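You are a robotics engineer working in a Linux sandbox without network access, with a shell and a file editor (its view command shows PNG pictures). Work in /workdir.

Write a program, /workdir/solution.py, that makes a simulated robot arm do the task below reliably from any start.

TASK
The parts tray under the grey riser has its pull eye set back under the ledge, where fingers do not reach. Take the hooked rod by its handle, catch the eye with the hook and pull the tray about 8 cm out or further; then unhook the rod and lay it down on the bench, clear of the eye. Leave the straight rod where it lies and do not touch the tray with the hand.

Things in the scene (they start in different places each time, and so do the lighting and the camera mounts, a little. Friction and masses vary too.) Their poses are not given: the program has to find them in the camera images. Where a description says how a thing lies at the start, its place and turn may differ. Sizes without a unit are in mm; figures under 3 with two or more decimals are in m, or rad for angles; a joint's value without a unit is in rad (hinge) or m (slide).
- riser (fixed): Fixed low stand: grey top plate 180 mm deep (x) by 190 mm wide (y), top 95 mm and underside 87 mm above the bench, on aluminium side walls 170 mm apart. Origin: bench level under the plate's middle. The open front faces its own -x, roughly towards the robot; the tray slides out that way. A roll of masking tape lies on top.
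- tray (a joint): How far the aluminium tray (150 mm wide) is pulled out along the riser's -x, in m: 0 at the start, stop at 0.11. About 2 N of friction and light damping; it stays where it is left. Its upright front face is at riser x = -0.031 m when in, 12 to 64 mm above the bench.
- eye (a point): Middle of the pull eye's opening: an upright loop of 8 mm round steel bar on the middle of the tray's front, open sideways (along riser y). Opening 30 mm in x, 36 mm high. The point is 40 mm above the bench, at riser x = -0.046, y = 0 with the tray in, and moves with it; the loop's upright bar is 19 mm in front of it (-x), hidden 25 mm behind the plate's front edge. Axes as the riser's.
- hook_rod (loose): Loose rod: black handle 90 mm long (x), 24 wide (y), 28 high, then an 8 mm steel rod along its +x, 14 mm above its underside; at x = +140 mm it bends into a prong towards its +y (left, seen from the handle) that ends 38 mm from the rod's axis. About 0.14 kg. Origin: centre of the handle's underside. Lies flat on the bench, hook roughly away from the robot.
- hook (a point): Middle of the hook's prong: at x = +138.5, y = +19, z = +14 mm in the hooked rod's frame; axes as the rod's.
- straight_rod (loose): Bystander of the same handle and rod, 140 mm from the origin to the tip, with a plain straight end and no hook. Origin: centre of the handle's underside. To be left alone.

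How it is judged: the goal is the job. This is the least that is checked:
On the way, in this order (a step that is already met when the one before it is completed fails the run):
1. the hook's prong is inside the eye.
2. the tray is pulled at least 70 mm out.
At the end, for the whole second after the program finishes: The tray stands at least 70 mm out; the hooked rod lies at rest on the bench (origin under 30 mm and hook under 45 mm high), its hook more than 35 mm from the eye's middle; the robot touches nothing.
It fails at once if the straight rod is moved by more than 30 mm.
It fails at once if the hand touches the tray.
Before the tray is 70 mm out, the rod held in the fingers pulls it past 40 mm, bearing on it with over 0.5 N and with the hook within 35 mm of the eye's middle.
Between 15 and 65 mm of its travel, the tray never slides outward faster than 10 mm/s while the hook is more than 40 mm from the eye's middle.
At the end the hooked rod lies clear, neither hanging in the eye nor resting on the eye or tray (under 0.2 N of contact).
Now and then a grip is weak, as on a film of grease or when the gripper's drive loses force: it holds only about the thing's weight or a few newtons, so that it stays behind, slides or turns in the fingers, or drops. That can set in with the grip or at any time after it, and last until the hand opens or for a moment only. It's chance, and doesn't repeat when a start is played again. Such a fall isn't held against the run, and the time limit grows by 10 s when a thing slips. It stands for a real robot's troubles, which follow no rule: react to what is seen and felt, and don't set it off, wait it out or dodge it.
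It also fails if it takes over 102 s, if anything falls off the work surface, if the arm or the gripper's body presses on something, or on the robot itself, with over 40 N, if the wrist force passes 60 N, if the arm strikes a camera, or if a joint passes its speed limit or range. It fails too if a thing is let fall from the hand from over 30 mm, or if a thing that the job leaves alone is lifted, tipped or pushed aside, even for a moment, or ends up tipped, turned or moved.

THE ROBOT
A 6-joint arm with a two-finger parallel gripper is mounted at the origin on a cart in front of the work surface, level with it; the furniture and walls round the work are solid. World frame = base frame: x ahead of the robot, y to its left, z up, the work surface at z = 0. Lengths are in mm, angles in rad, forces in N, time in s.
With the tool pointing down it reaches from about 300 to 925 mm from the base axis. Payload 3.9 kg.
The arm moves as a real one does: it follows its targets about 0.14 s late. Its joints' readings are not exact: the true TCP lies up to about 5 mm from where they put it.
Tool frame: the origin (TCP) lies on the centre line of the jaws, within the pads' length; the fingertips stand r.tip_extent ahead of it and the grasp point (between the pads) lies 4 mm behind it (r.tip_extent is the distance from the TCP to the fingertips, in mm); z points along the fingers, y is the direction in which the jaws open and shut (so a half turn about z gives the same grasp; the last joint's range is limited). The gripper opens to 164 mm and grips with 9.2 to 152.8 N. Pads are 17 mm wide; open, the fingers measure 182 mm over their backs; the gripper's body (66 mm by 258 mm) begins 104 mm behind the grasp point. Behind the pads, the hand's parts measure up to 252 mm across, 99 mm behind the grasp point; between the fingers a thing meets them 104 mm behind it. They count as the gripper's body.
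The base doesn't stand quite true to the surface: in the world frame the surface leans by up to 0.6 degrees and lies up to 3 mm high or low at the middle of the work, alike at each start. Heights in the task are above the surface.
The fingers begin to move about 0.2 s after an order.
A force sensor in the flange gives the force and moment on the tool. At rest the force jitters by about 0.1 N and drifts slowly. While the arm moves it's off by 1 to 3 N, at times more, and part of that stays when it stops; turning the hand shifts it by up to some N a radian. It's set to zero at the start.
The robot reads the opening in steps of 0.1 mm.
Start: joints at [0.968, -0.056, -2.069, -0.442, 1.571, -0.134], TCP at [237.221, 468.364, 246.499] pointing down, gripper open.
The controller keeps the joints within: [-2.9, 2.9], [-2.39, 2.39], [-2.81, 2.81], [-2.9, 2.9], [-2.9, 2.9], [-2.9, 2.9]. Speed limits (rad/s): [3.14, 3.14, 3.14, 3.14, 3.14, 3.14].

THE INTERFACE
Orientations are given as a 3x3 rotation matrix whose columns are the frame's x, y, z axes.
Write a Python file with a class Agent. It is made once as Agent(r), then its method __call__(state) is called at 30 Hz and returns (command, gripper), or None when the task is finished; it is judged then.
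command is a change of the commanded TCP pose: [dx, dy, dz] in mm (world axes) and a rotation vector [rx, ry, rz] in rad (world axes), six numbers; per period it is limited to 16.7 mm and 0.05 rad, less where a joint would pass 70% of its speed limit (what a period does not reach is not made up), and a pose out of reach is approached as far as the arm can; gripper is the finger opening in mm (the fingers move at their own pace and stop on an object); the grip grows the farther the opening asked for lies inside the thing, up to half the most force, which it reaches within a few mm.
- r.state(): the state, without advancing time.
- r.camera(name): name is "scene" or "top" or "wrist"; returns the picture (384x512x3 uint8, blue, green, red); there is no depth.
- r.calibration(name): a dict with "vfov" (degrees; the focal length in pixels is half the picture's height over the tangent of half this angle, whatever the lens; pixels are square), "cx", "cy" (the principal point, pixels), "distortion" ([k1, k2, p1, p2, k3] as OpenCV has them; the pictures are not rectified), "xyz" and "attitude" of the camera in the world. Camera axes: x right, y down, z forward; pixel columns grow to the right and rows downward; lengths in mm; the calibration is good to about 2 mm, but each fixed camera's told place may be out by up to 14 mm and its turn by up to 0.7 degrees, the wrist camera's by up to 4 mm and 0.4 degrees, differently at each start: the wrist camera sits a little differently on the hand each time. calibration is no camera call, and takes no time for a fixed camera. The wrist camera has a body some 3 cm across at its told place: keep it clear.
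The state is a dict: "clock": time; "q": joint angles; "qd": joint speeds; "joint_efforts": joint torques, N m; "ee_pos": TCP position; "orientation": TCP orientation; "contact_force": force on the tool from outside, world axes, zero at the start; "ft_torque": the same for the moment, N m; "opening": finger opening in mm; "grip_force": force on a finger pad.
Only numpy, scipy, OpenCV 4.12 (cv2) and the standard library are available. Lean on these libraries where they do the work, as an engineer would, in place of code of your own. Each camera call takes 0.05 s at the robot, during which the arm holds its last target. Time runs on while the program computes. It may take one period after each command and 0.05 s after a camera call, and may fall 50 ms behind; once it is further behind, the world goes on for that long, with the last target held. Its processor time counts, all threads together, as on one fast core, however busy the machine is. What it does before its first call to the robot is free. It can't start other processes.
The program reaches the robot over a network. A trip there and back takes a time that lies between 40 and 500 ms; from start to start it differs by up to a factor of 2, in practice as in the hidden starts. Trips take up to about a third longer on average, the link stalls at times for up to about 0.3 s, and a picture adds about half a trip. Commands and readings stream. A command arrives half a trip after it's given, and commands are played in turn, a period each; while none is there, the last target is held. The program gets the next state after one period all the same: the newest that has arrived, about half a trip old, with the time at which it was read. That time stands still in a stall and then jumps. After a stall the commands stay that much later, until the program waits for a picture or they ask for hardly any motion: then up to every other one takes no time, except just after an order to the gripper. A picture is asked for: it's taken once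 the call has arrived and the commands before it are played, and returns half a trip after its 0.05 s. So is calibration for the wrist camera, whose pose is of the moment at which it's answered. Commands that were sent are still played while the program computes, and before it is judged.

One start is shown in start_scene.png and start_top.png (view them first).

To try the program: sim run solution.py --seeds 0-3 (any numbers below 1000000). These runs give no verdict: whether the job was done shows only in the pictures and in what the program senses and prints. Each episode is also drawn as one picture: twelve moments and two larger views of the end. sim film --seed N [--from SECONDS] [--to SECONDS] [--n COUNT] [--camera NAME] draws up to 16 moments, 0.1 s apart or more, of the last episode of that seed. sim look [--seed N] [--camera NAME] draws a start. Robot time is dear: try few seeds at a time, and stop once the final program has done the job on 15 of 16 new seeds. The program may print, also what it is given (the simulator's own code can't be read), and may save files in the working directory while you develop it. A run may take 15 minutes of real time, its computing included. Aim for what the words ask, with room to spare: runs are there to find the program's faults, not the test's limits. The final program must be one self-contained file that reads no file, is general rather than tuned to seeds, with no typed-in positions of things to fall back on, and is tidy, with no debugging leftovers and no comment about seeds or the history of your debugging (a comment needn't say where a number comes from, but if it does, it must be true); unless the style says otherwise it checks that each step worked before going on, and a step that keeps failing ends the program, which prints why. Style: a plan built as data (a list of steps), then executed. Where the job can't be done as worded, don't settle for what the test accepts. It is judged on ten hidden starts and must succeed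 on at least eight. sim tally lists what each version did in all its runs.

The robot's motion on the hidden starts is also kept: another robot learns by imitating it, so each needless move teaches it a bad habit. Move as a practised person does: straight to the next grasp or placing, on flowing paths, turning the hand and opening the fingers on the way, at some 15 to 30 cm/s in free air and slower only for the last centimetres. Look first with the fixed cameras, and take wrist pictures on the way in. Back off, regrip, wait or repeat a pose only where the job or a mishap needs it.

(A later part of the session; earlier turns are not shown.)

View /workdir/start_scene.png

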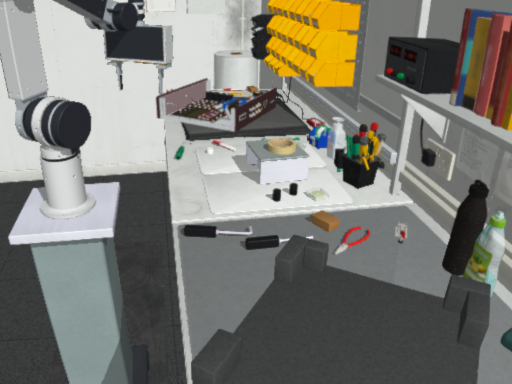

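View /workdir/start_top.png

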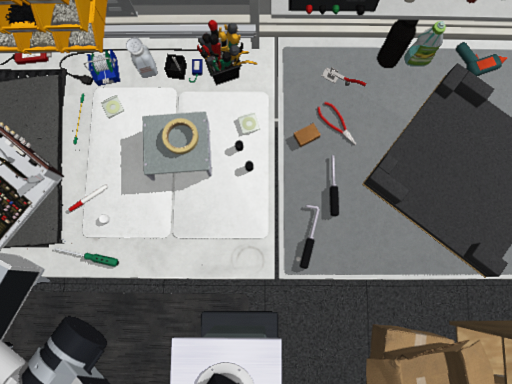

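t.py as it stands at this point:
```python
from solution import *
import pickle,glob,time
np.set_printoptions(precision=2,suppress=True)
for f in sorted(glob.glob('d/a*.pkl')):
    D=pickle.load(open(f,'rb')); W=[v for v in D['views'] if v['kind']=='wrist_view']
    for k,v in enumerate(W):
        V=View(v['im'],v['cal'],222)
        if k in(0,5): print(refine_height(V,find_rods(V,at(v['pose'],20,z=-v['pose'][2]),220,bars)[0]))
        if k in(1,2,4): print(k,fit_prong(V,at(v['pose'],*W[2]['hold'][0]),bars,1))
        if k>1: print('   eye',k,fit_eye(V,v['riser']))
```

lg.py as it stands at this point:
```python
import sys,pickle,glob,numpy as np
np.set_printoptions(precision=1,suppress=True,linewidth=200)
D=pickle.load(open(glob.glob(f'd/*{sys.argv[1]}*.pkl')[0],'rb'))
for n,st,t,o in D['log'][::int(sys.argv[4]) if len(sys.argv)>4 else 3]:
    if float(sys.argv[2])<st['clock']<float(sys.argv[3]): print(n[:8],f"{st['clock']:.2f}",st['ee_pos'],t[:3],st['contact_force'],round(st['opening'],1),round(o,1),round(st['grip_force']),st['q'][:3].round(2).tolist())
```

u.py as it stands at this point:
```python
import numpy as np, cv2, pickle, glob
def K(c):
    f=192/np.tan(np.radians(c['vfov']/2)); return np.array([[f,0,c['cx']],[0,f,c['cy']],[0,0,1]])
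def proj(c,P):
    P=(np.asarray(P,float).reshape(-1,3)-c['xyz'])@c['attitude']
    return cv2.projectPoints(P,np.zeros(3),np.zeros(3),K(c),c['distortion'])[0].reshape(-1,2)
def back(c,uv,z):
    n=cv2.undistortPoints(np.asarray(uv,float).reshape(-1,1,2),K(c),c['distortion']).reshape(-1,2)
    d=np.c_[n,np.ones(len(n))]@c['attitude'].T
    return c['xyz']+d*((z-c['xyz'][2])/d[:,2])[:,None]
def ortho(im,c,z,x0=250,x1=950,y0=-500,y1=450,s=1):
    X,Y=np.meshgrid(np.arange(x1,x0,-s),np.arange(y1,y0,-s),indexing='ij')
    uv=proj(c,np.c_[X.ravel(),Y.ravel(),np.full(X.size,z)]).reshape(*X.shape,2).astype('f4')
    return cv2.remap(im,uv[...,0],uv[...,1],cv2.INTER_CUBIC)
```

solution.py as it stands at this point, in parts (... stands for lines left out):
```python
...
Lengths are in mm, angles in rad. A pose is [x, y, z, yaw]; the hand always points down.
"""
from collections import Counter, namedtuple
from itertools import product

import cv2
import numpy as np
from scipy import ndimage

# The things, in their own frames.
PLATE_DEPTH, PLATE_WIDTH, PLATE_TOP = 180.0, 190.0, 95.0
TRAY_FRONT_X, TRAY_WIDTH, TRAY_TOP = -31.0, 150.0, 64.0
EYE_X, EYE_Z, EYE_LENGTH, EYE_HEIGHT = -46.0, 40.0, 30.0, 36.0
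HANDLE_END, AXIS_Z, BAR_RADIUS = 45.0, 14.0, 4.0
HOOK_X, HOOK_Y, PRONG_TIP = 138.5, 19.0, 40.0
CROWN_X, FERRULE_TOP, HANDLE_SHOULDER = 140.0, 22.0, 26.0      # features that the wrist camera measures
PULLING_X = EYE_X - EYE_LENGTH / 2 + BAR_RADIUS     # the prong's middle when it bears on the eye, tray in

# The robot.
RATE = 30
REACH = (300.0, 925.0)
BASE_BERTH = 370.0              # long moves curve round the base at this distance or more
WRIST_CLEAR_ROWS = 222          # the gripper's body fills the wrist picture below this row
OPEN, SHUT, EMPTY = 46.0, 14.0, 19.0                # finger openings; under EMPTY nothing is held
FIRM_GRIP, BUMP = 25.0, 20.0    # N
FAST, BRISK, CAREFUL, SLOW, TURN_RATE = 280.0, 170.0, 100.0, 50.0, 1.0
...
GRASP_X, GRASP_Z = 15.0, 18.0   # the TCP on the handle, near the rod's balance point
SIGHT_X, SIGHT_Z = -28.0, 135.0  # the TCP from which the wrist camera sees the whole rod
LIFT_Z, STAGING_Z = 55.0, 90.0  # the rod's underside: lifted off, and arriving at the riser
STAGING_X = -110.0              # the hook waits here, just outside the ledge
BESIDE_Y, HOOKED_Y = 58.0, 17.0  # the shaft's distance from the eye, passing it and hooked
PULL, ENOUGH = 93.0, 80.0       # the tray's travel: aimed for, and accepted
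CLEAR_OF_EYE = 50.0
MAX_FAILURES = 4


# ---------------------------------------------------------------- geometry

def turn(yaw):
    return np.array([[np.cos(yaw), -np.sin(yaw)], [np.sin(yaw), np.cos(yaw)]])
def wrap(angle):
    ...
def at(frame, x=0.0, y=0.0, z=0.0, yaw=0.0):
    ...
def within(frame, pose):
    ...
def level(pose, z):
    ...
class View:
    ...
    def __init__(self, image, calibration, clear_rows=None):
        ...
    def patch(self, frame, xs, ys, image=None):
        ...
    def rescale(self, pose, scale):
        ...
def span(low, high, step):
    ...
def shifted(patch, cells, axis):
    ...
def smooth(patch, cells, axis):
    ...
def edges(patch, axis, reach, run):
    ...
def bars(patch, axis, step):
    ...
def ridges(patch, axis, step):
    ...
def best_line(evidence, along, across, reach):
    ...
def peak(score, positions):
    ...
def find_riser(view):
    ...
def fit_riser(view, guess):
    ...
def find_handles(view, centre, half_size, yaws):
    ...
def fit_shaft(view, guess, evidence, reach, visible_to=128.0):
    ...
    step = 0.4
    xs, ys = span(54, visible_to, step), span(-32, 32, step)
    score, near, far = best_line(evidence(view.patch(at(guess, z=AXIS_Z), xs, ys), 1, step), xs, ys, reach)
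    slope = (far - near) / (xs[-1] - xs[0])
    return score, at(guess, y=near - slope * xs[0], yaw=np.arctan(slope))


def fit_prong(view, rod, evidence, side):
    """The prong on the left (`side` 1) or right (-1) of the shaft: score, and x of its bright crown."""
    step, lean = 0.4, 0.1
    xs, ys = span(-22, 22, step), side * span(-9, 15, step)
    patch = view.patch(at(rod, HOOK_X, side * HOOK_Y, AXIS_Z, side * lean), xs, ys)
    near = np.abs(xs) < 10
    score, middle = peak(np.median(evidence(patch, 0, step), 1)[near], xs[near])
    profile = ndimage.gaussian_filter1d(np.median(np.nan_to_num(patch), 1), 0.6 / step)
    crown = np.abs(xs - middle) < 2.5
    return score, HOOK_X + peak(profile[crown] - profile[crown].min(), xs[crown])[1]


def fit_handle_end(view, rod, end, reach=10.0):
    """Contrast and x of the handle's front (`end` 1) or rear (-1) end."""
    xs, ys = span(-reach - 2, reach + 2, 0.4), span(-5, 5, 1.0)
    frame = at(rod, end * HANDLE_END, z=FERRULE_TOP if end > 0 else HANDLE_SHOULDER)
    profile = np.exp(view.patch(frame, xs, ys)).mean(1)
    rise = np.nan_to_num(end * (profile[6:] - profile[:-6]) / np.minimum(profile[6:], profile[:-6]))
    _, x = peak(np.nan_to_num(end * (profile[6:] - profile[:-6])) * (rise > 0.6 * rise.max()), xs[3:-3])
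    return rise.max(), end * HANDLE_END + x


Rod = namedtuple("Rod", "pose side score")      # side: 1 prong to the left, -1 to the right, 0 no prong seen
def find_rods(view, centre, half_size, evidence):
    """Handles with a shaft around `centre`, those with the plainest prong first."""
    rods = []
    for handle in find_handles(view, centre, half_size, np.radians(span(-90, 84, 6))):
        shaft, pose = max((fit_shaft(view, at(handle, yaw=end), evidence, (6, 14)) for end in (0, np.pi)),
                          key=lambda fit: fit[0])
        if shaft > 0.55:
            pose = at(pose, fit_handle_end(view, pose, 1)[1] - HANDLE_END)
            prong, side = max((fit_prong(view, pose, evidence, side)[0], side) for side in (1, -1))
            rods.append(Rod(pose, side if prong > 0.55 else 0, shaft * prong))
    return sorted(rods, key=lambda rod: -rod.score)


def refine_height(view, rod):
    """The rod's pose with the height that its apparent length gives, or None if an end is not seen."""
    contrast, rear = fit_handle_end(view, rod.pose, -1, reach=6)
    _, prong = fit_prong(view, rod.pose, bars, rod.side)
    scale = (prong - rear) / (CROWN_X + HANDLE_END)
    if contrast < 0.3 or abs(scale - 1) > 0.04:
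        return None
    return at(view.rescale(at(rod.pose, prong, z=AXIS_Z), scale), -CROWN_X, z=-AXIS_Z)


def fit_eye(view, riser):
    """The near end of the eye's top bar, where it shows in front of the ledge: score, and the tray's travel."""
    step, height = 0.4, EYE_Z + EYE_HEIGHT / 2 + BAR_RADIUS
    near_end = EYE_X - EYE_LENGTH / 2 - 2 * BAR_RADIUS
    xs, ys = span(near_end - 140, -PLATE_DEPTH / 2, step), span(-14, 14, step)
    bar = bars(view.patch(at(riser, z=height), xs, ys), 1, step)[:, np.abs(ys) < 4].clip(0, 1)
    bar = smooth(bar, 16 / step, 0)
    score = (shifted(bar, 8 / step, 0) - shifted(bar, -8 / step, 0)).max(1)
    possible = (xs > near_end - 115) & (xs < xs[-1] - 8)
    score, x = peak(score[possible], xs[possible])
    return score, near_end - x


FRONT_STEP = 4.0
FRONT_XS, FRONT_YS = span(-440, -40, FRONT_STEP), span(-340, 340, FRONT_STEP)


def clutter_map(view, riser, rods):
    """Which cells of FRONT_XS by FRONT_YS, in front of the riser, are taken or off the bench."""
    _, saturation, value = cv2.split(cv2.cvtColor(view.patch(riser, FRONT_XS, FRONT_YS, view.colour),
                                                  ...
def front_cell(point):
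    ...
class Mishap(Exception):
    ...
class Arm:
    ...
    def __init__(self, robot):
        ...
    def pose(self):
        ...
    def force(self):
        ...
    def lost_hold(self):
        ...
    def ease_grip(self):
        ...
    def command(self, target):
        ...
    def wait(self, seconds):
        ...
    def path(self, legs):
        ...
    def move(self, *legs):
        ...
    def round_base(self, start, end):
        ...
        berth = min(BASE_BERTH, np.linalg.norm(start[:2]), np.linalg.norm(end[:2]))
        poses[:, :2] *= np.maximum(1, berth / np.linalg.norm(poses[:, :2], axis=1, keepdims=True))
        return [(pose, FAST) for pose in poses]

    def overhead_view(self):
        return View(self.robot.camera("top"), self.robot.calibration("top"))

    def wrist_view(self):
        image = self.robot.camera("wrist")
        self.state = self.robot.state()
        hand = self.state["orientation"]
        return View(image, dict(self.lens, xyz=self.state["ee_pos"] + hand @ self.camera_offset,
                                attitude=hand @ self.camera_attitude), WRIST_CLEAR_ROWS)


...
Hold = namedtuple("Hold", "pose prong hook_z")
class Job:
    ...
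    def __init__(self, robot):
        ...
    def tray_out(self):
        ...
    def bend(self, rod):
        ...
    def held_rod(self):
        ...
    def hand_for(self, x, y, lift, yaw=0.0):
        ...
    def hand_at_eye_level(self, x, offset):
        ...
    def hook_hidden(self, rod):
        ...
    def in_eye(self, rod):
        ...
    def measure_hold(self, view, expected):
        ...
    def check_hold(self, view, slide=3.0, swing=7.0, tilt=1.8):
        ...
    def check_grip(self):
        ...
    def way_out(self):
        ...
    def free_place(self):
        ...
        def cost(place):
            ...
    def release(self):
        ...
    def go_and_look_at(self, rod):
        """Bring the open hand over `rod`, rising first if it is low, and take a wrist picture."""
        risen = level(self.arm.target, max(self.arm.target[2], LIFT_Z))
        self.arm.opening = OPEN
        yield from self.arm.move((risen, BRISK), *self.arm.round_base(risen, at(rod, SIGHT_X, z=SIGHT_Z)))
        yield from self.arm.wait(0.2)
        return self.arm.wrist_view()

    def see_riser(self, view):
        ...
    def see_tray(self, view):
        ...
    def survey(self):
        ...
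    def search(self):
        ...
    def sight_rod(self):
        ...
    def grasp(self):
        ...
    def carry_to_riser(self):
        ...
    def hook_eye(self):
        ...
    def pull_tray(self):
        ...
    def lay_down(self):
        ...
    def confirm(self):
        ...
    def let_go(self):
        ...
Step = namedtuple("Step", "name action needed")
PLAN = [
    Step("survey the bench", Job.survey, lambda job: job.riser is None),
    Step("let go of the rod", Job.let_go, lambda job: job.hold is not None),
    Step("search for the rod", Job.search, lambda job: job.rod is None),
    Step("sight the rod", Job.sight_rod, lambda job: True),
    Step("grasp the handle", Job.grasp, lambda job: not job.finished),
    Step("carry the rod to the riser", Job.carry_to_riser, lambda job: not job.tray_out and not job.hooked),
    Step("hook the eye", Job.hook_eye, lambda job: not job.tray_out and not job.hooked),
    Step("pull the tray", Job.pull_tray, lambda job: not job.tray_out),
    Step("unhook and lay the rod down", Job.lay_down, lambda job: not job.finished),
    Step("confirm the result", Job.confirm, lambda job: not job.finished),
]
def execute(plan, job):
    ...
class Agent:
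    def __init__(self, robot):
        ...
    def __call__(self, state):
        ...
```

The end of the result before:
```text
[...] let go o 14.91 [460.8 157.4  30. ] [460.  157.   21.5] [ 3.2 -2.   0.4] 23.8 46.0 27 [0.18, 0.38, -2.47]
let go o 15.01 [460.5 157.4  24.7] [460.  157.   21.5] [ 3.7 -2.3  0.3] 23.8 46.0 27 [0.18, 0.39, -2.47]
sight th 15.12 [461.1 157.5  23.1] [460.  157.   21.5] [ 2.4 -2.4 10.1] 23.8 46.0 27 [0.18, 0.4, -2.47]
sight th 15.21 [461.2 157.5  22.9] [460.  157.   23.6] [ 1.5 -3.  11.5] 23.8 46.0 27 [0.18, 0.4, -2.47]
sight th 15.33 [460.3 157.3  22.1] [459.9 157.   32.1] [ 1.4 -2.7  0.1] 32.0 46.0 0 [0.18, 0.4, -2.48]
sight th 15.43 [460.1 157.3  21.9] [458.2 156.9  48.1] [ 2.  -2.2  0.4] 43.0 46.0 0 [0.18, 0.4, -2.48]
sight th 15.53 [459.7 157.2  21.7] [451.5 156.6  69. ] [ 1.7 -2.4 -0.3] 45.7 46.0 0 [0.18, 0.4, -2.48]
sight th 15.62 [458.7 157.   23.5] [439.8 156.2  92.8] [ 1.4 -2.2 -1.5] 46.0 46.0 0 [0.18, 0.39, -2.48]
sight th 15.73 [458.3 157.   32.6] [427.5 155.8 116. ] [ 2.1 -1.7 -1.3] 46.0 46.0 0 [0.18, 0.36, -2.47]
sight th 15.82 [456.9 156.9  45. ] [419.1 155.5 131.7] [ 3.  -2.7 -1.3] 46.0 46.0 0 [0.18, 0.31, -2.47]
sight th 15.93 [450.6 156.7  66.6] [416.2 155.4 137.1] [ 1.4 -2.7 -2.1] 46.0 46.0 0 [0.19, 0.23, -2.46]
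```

```bash
cd /workdir; cat > t.py <<'E'
import pickle,glob,numpy as np
from scipy.optimize import least_squares,brentq
S=[]
for f in glob.glob('d/[ab]*.pkl'): S+=[l[1] for l in pickle.load(open(f,'rb'))['log'][::5]]
P=np.array([s['ee_pos'] for s in S]); Q=np.array([s['q'] for s in S]); r=np.hypot(P[:,0],P[:,1])
e=np.median(r*np.sin(np.arctan2(P[:,1],P[:,0])-Q[:,0])); print('offset',e)
u=np.sqrt(r*r-e*e); q2,q3=Q[:,1],Q[:,2]
A=np.c_[np.sin(q2),np.cos(q2),np.sin(q2-q3),np.cos(q2-q3),np.ones(len(r))]
for y in (u,P[:,2]):
    c,*_=np.linalg.lstsq(A,y,rcond=None); print(c.round(1),np.std(A@c-y))
for z in (18,44,108,135):
    m=(abs(P[:,2]-z)<3); i=np.argmin(np.where(m,r,1e9)); print(z,r[i],Q[i].round(2))
E
python3 t.py; python3 lg.py 888.816 26 30 3; python3 lg.py 629.734 14.5 17 4
```

```text
offset 70.23039823435387
[422.4  -1.3 354.5   0.8 225.2] 0.489404929120815
[-4.000e-01  4.220e+02 -9.000e-01  3.562e+02 -2.180e+01] 0.36909406145717505
18 384.30490728105644 [-0.3   0.33 -2.76 -1.52  1.57 -1.12]
44 364.89443104766696 [ 0.05  0.18 -2.79 -1.41  1.57  0.13]
108 371.3318108242459 [-0.23 -0.17 -2.67 -0.92  1.57 -0.94]
135 350.910600540478 [ 0.27 -0.34 -2.65 -0.74  1.57  0.31]
carry th 26.03 [363.4 157.5  52. ] [372.7 114.7 108. ] [ 1.8  0.  -4.4] 23.4 14.0 76 [0.23, 0.16, -2.69]
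carry th 26.09 [363.6 155.   61.2] [372.7 114.7 108. ] [ 1.8 -0.4 -8.5] 23.4 14.0 76 [0.22, 0.11, -2.68]
unhook a 26.23 [365.7 142.1  81.7] [372.7 114.7 108. ] [ 1.5  0.6 -9.7] 23.4 23.1 76 [0.19, 0.01, -2.66]
unhook a 26.98 [372.7 115.1 108.3] [372.9 113.7 107.3] [-0.2 -2.1 -1.9] 23.4 23.1 76 [0.12, -0.11, -2.63]
unhook a 27.10 [372.8 115.1 108.4] [373.7 109.7 104.4] [-0.2 -2.2 -1.8] 23.4 23.1 76 [0.12, -0.11, -2.63]
unhook a 27.18 [372.9 115.1 108.4] [375.2 102.6  99.4] [-0.1 -2.3 -1.7] 23.4 23.1 76 [0.12, -0.11, -2.63]
unhook a 27.29 [372.9 115.1 108.4] [376.8  94.6  93.7] [-0.3 -2.1 -1.8] 23.4 23.1 76 [0.12, -0.11, -2.63]
unhook a 27.39 [372.9 115.  108.5] [378.5  86.6  88. ] [-0.1 -1.9 -1.7] 23.4 23.1 76 [0.12, -0.11, -2.63]
unhook a 27.49 [373.6 114.3 108.5] [380.1  78.5  82.3] [-0.5 -0.9 -1.4] 23.4 23.1 76 [0.12, -0.11, -2.63]
unhook a 27.60 [374.9 111.2 106.7] [381.8  70.5  76.6] [-0.5 -1.3 -0.9] 23.8 23.1 31 [0.11, -0.1, -2.63]
unhook a 27.70 [375.8 105.9 102.8] [383.4  62.5  70.8] [ 0.  -1.6 -1.2] 23.8 23.1 31 [0.09, -0.09, -2.64]
unhook a 27.78 [376.9 100.7  99.1] [385.1  54.4  65.1] [-0.4 -1.3 -0.7] 23.8 23.1 19 [0.08, -0.07, -2.65]
unhook a 27.86 [378.1  95.2  95.1] [386.7  46.4  59.4] [ 0.1 -1.5 -0.9] 23.8 23.1 30 [0.07, -0.06, -2.65]
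unhook a 27.99 [380.3  84.6  87.6] [388.4  38.4  53.7] [ 0.2 -1.6 -2.8] 23.8 23.1 30 [0.04, -0.03, -2.67]
unhook a 28.07 [381.5  78.6  83.3] [390.   30.3  48. ] [-0.7 -1.3 -0.2] 23.8 23.1 30 [0.02, -0.01, -2.67]
unhook a 28.20 [383.8  68.6  76.3] [391.7  22.3  42.3] [-1.6 -0.8  0.5] 23.8 23.1 30 [-0.0, 0.03, -2.68]
unhook a 28.29 [385.2  62.3  71.8] [393.3  14.4  36.6] [0.1 1.2 1.4] 23.8 23.1 30 [-0.02, 0.05, -2.69]
unhook a 28.39 [386.7  54.5  66.2] [394.5   8.2  31. ] [-1.9 -0.5  1.3] 23.8 23.1 30 [-0.04, 0.08, -2.7]
unhook a 28.50 [388.3  45.8  59.9] [395.1   5.4  26. ] [-0.3 -1.1 -1.1] 23.8 23.1 30 [-0.06, 0.11, -2.7]
unhook a 28.59 [389.9  38.4  54.7] [395.2   5.   22.5] [-0.3  0.9 -2.8] 23.8 23.1 30 [-0.08, 0.14, -2.71]
unhook a 28.68 [391.4  31.   49.4] [395.2   5.   21.1] [-0.8 -0.6 -3. ] 23.8 23.1 30 [-0.1, 0.17, -2.71]
unhook a 28.80 [393.3  21.7  42.7] [395.2   5.   21. ] [ 1.  -0.4 -1.5] 23.8 23.1 30 [-0.12, 0.21, -2.72]
unhook a 28.88 [394.5  15.9  38.5] [395.2   5.   21. ] [-0.7 -0.8 -1.3] 23.8 23.1 30 [-0.14, 0.24, -2.72]
unhook a 28.99 [395.9   9.1  32. ] [395.2   5.   21. ] [-0.5 -2.4 -1.3] 23.8 23.1 30 [-0.16, 0.27, -2.72]
unhook a 29.09 [396.5   6.4  27.2] [395.2   5.   21. ] [0.3 0.3 2.9] 23.8 23.1 30 [-0.16, 0.3, -2.72]
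unhook a 29.16 [397.    5.7  25.2] [395.2   5.   21. ] [1.3 0.2 4. ] 23.8 23.1 30 [-0.16, 0.32, -2.73]
unhook a 29.28 [396.9   5.4  23.1] [395.2   5.   21. ] [-7.1  0.5 23.9] 23.8 23.1 30 [-0.16, 0.33, -2.73]
unhook a 29.40 [397.3   5.3  23.1] [395.2   5.   21. ] [-7.7  0.6 27.2] 23.8 23.1 30 [-0.16, 0.33, -2.73]
unhook a 29.49 [397.4   5.3  23.1] [395.2   5.   21. ] [-7.4  1.7 26.7] 23.8 23.1 30 [-0.16, 0.33, -2.73]
unhook a 29.59 [397.4   5.3  23.1] [395.2   5.   21. ] [-7.5  1.9 26.6] 23.8 23.1 30 [-0.16, 0.33, -2.73]
unhook a 29.70 [397.4   5.3  23.1] [395.2   5.   20.7] [-7.5  1.8 26.6] 23.8 23.1 30 [-0.16, 0.33, -2.73]
unhook a 29.80 [397.4   5.3  23.1] [395.2   5.   20.5] [-7.6  1.7 26.6] 23.8 23.1 30 [-0.16, 0.33, -2.73]
unhook a 29.90 [397.4   5.3  23.1] [395.2   5.   20.2] [-7.6  1.8 26.5] 23.8 23.1 30 [-0.16, 0.33, -2.73]
pull the 14.62 [409.5 117.6  41.6] [360.4 121.4  41. ] [ 1.4 -0.1 -1.3] 23.6 14.0 76 [0.11, 0.26, -2.63]
pull the 14.76 [395.3 118.8  41.5] [352.4 122.1  41. ] [ 1.4 -0.2 -1.3] 23.6 14.0 76 [0.12, 0.24, -2.66]
pull the 14.89 [382.  120.   41.5] [351.  122.2  41. ] [ 1.9  0.1 -1.8] 23.6 14.0 76 [0.13, 0.22, -2.7]
unhook a 15.54 [351.3 122.6  41.4] [351.2 122.3  41. ] [ 1.2 -0.3 -1.6] 23.6 14.0 76 [0.15, 0.19, -2.77]
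unhook a 15.68 [351.2 122.6  41.4] [353.4 121.7  41. ] [ 1.4 -0.1 -1.4] 23.6 14.0 76 [0.15, 0.19, -2.77]
unhook a 15.80 [351.2 122.6  41.4] [355.1 115.   41. ] [ 1.3 -0.2 -1.4] 23.6 14.0 76 [0.15, 0.19, -2.77]
unhook a 15.94 [351.2 122.6  41.4] [354.3 102.5  41. ] [ 1.2 -0.  -1.4] 23.6 14.0 76 [0.15, 0.19, -2.77]
unhook a 16.07 [351.7 122.6  41.4] [353.2  89.2  40.9] [-1.6 -0.1 -1.5] 23.6 14.0 76 [0.15, 0.19, -2.77]
unhook a 16.21 [353.9 119.3  41.5] [353.4  76.1  40.5] [-0.9 -0.1 -1.9] 23.6 14.0 76 [0.14, 0.19, -2.77]
unhook a 16.35 [355.1 109.4  41.3] [355.7  63.1  39.3] [ 0.  -0.3 -0.9] 23.6 14.0 76 [0.11, 0.19, -2.78]
unhook a 16.48 [354.1  96.5  41.2] [358.9  50.2  37.8] [-1.2 -1.4 -1.6] 23.6 14.0 76 [0.07, 0.19, -2.79]
unhook a 16.62 [353.6  83.2  41.1] [362.   37.4  36.3] [-1.8 -0.3 -2.3] 23.6 14.0 76 [0.04, 0.18, -2.8]
unhook a 16.75 [355.2  70.2  40.7] [365.1  24.5  34.8] [-2.1 -1.2 -0.8] 23.6 14.0 76 [-0.0, 0.19, -2.8]
unhook a 16.79 [356.   66.2  40.4] [368.3  11.6  33.4] [-1.6 -1.2 -1.9] 23.6 14.0 76 [-0.01, 0.19, -2.8]
```

```bash
cd /workdir; python3 - <<'E'
s=open('solution.py').read()
def rep(a,b):
    global s
    assert s.count(a)==1,(s.count(a),a); s=s.replace(a,b)
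def between(a,b,new):
    global s
    i=s.index(a); j=s.index(b,i); s=s[:i]+new+s[j:]
between('def fit_prong','def fit_handle_end','''def prong_profiles(view, rod, evidence, side):
    """Across the prong, on the shaft's left (`side` 1) or right (-1): x, evidence of a bar, and brightness."""
    step, lean = 0.4, 0.1
    xs, ys = span(-22, 22, step), side * span(-9, 15, step)
    patch = view.patch(at(rod, HOOK_X, side * HOOK_Y, AXIS_Z, side * lean), xs, ys)
    brightness = ndimage.gaussian_filter1d(np.median(np.nan_to_num(patch), 1), 0.6 / step)
    near = np.abs(xs) < 12
    return HOOK_X + xs[near], np.median(evidence(patch, 0, step), 1)[near], brightness[near]


def fit_crown(view, rod, side, expected=CROWN_X):
    """The x of the bright line along the prong's top, favouring one near `expected`; None if there is none."""
    xs, bar, brightness = prong_profiles(view, rod, bars, side)
    bar = ndimage.maximum_filter1d(bar, 7)
    crowns = [i for i in signal.argrelmax(brightness, order=3)[0] if bar[i] > SEEN]
    if not crowns:
        return None
    i = max(crowns, key=lambda i: bar[i] - 0.12 * abs(xs[i] - expected))
    before, top, after = brightness[i - 1:i + 2]
    return xs[i] + (xs[1] - xs[0]) * (after - before) / (2 * (2 * top - before - after))


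''')
rep("from scipy import ndimage\n","from scipy import ndimage, signal\nfrom scipy.spatial.transform import Rotation\n")
rep("prong, side = max((fit_prong(view, pose, evidence, side)[0], side) for side in (1, -1))","prong, side = max((prong_profiles(view, pose, evidence, side)[1].max(), side) for side in (1, -1))")
rep('''    _, prong = fit_prong(view, rod.pose, bars, rod.side)
    scale = (prong - rear) / (CROWN_X + HANDLE_END)
    if contrast < 0.3 or abs(scale - 1) > 0.04:
        return None
''','''    prong = fit_crown(view, rod.pose, rod.side)
    if prong is None or contrast < 0.3:
        return rod.pose
    scale = np.clip((prong - rear) / (CROWN_X + HANDLE_END), 0.98, 1.02)
''')
rep("its apparent length gives, or None if an end is not seen.","its apparent length gives, if both its ends are seen.")
rep("= 140.0, 22.0","= 139.5, 22.0")
between('def fit_eye','FRONT_STEP = 4.0','''def tray_scores(view, riser, travels):
    """For each travel, how well the picture shows the eye's top bar and the edges of the tray's front."""
    step = 0.4
    camera_x, _, camera_z, _ = within(riser, np.r_[view.xyz, 0])
    xs = span(-200, -30, step)

    def profile(height, ys, cue):
        """A cue along x at this height; NaN where that is under the ledge or out of the picture."""
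        patch = view.patch(at(riser, z=height), xs, ys)
        ledge = camera_x + (-PLATE_DEPTH / 2 - camera_x) * (camera_z - height) / (camera_z - PLATE_UNDERSIDE)
        return np.where((xs < ledge - 3) & np.isfinite(patch).all(1), cue(patch), np.nan)

    def along(values, offsets):
        samples = np.ma.masked_invalid(np.interp(np.subtract.outer(offsets, travels), xs, values))
        return samples.mean(0)

    def face_edge(height):
        line = profile(height, span(-50, 50, 2.0), lambda patch: ndimage.maximum_filter1d(
            np.median(edges(patch, 0, 2, 3), 1), 9))
        return along(line, [TRAY_FRONT_X])

    ys = span(-14, 14, step)
    bar = profile(EYE_Z + EYE_HEIGHT / 2 + BAR_RADIUS, ys,
                  lambda patch: bars(patch, 1, step)[:, np.abs(ys) < 4].max(1).clip(0, 1))
    near_end = EYE_X - EYE_LENGTH / 2 - 2 * BAR_RADIUS
    present = along(bar, near_end + span(2, 34, 1))
    ends_there = present - along(bar, near_end - span(2, 12, 1))
    return (present * np.ma.mean([ends_there, face_edge(TRAY_BOTTOM), face_edge(TRAY_TOP)], 0)).filled(0)


''')
rep("np.ma.mean([ends_there, face_edge(TRAY_BOTTOM), face_edge(TRAY_TOP)], 0)","np.ma.stack([ends_there, face_edge(TRAY_BOTTOM), face_edge(TRAY_TOP)]).mean(0)")
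rep("PLATE_DEPTH, PLATE_WIDTH, PLATE_TOP = 180.0, 190.0, 95.0","PLATE_DEPTH, PLATE_WIDTH, PLATE_TOP, PLATE_UNDERSIDE = 180.0, 190.0, 95.0, 87.0")
rep("TRAY_FRONT_X, TRAY_WIDTH, TRAY_TOP = -31.0, 150.0, 64.0","TRAY_FRONT_X, TRAY_WIDTH, TRAY_BOTTOM, TRAY_TOP, TRAY_STOP = -31.0, 150.0, 12.0, 64.0, 110.0")
rep("MAX_FAILURES = 4","SEEN = 0.55                     # the least score, out of about 1, of a feature that is really there\nMAX_FAILURES = 4")
s=s.replace("> 0.55","> SEEN").replace("< 0.55","< SEEN")
open('solution.py','w').write(s)
E
cat > t.py <<'E'
from solution import *
import pickle,glob,time
np.set_printoptions(precision=2,suppress=True)
for f in sorted(glob.glob('d/[ab]*.pkl')):
    D=pickle.load(open(f,'rb')); W=[v for v in D['views'] if v['kind']=='wrist_view']; print(f)
    for k,v in enumerate(W):
        V=View(v['im'],v['cal'],222); T=span(0,112,1); o=''
        if v['step'][:4] in('carr','pull'): o=fit_crown(V,at(v['pose'],*v['hold'][0]),1)
        if k>1 and v['step'][:4]!='hook':
            S=tray_scores(V,v['riser'],T); print('  ',v['step'][:8],np.array([S.max(),T[S.argmax()],S[abs(T-T[S.argmax()])>8].max(),S[87:100].max()]),o)
E
python3 t.py
```

```text
d/a1799213629.046.pkl
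   carry th [ 0.09 49.    0.08  0.  ] 140.52559740785733
   pull the [ 0.73 93.    0.5   0.73] 140.88989881329624
   sight th [0. 0. 0. 0.] 
d/a1799213629.734.pkl
   carry th [ 0.05 54.    0.04  0.  ] 140.69741432382506
   pull the [ 0.81 91.    0.48  0.81] 140.31369987504252
   sight th [0. 0. 0. 0.] 
d/b1799213881.493.pkl
   carry th [ 0.06 34.    0.05  0.  ] 140.00551218926375
   pull the [ 0.79 93.    0.48  0.79] 140.3863776954911
   confirm  [ 0.81 95.    0.34  0.81] 
d/b1799213882.895.pkl
   carry th [ 0.03 51.    0.03  0.  ] 142.45903088894121
   sight th [ 0.05 51.    0.02  0.  ] 
   grasp th [ 0.03 53.    0.01  0.  ] 
   carry th [ 0.02 50.    0.02  0.  ] 139.96859952024155
   pull the [ 0.7  93.    0.47  0.7 ] 140.1187324471072
   confirm  [ 0.72 93.    0.47  0.72] 
d/b1799213884.315.pkl
   carry th [ 0.03 47.    0.02  0.  ] 139.93475024320085
   pull the [ 0.72 92.    0.61  0.72] 140.1248551510456
   sight th [  0.59 109.     0.54   0.54] 
   grasp th [ 0.7  96.    0.65  0.7 ] 
   confirm  [ 0.68 95.    0.63  0.68] 
d/b1799213888.816.pkl
   carry th [ 0.46 67.    0.44  0.02] 140.8303622392974
   pull the [ 0.72 91.    0.46  0.72] 140.75587958607707
   sight th [ 0.62 93.    0.4   0.62] 
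   grasp th [  0.55 112.     0.48   0.48] 
   sight th [ 0.54 93.    0.45  0.54] 
   grasp th [ 0.62 93.    0.52  0.62] 
   carry th [ 0.77 97.    0.57  0.77] 141.83395847835868
   confirm  [0. 0. 0. 0.]
```

```bash
cd /workdir; python3 -c "
from u import *
D=pickle.load(open(glob.glob('d/b*882.895*')[0],'rb')); W=[v for v in D['views'] if v['kind']=='wrist_view']
o=np.hstack([cv2.resize(W[i]['im'][30:235,215:315],None,fx=4.5,fy=4.5,interpolation=cv2.INTER_CUBIC) for i in (1,2,4,5)]); o[::45,::3]=(0,0,255)
cv2.imwrite('m.png',o)"; python3 lg.py 882.895 7 11 5
```

View /workdir/m.png

```text
carry th 7.12 [ 516.  -240.6   18.3] [ 515.6 -240.8   17.9] [ 2.3 -1.   3.1] 23.6 14.0 76 [-0.56, 0.51, -2.24]
carry th 7.30 [ 516.  -240.6   18.3] [ 515.6 -240.8   28.2] [ 3.3 -1.5  3.1] 23.6 14.0 76 [-0.56, 0.51, -2.24]
carry th 7.45 [ 516.  -240.6   18.3] [ 515.5 -240.1   54.1] [ 2.8 -1.3  4.6] 23.6 14.0 76 [-0.56, 0.51, -2.24]
carry th 7.62 [ 515.6 -240.3   18.3] [ 512.2 -222.1   73.4] [ 3.  -1.8 -2.4] 23.8 14.0 38 [-0.56, 0.5, -2.24]
carry th 7.78 [ 513.9 -239.3   26.9] [ 504.7 -179.5   80.3] [ 2.6 -1.5 -3.3] 23.6 14.0 76 [-0.56, 0.48, -2.24]
carry th 7.95 [ 514.4 -238.4   51.1] [ 496.5 -133.9   85.8] [ 3.4 -2.6 -1.9] 23.6 14.0 76 [-0.56, 0.41, -2.23]
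carry th 8.13 [ 512.4 -218.7   73.1] [488.4 -88.2  91.2] [ 4.  -3.5 -0.4] 23.6 14.0 76 [-0.53, 0.34, -2.24]
carry th 8.30 [ 504.9 -177.5   80.6] [480.3 -42.6  96.7] [ 3.1 -0.6 -0.7] 23.6 14.0 76 [-0.47, 0.29, -2.3]
carry th 8.45 [ 497.7 -137.3   85.5] [472.2   3.  102.1] [ 3.4 -0.6 -2.4] 23.6 14.0 76 [-0.41, 0.24, -2.34]
carry th 8.63 [489.1 -88.7  91.5] [465.3  41.4 106.7] [ 2.8  0.6 -1.8] 23.6 14.0 76 [-0.32, 0.19, -2.39]
carry th 8.79 [481.7 -47.   96.4] [463.5  51.9 108. ] [ 4.5 -1.  -1.2] 23.6 14.0 76 [-0.24, 0.15, -2.42]
carry th 8.95 [474.2  -4.5 101.5] [463.5  52.  108. ] [ 2.6  0.4 -0.9] 23.6 14.0 76 [-0.16, 0.11, -2.44]
let go o 9.69 [463.7  52.2 108.4] [463.5  52.  107.5] [ 2.3 -0.9 -1.6] 23.6 23.3 76 [-0.04, 0.08, -2.45]
let go o 9.85 [463.7  52.3 108.5] [463.5  52.   99.1] [ 2.3 -0.9 -1.4] 23.6 23.3 76 [-0.04, 0.08, -2.45]
let go o 9.98 [463.7  52.3 108.5] [463.5  52.   83. ] [ 2.4 -0.9 -1.6] 23.6 23.3 76 [-0.04, 0.08, -2.45]
let go o 10.18 [463.5  52.4 108.1] [463.5  52.   66.3] [ 2.6 -0.6 -1. ] 23.6 23.3 76 [-0.04, 0.08, -2.45]
let go o 10.35 [463.9  52.4 101.4] [463.5  52.   49.7] [ 1.7 -0.1 -0.4] 23.9 23.3 23 [-0.04, 0.1, -2.46]
let go o 10.53 [463.7  52.4  85.5] [463.5  52.   33.1] [ 1.6 -0.7 -1.1] 23.9 23.3 23 [-0.04, 0.15, -2.48]
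let go o 10.69 [463.7  52.4  68.9] [463.5  52.   21.1] [ 1.6 -0.4 -2. ] 23.9 23.3 23 [-0.04, 0.21, -2.49]
let go o 10.86 [463.7  52.4  52.2] [463.5  52.   19. ] [ 2.3 -0.3 -2. ] 23.9 23.3 23 [-0.04, 0.27, -2.51]
```

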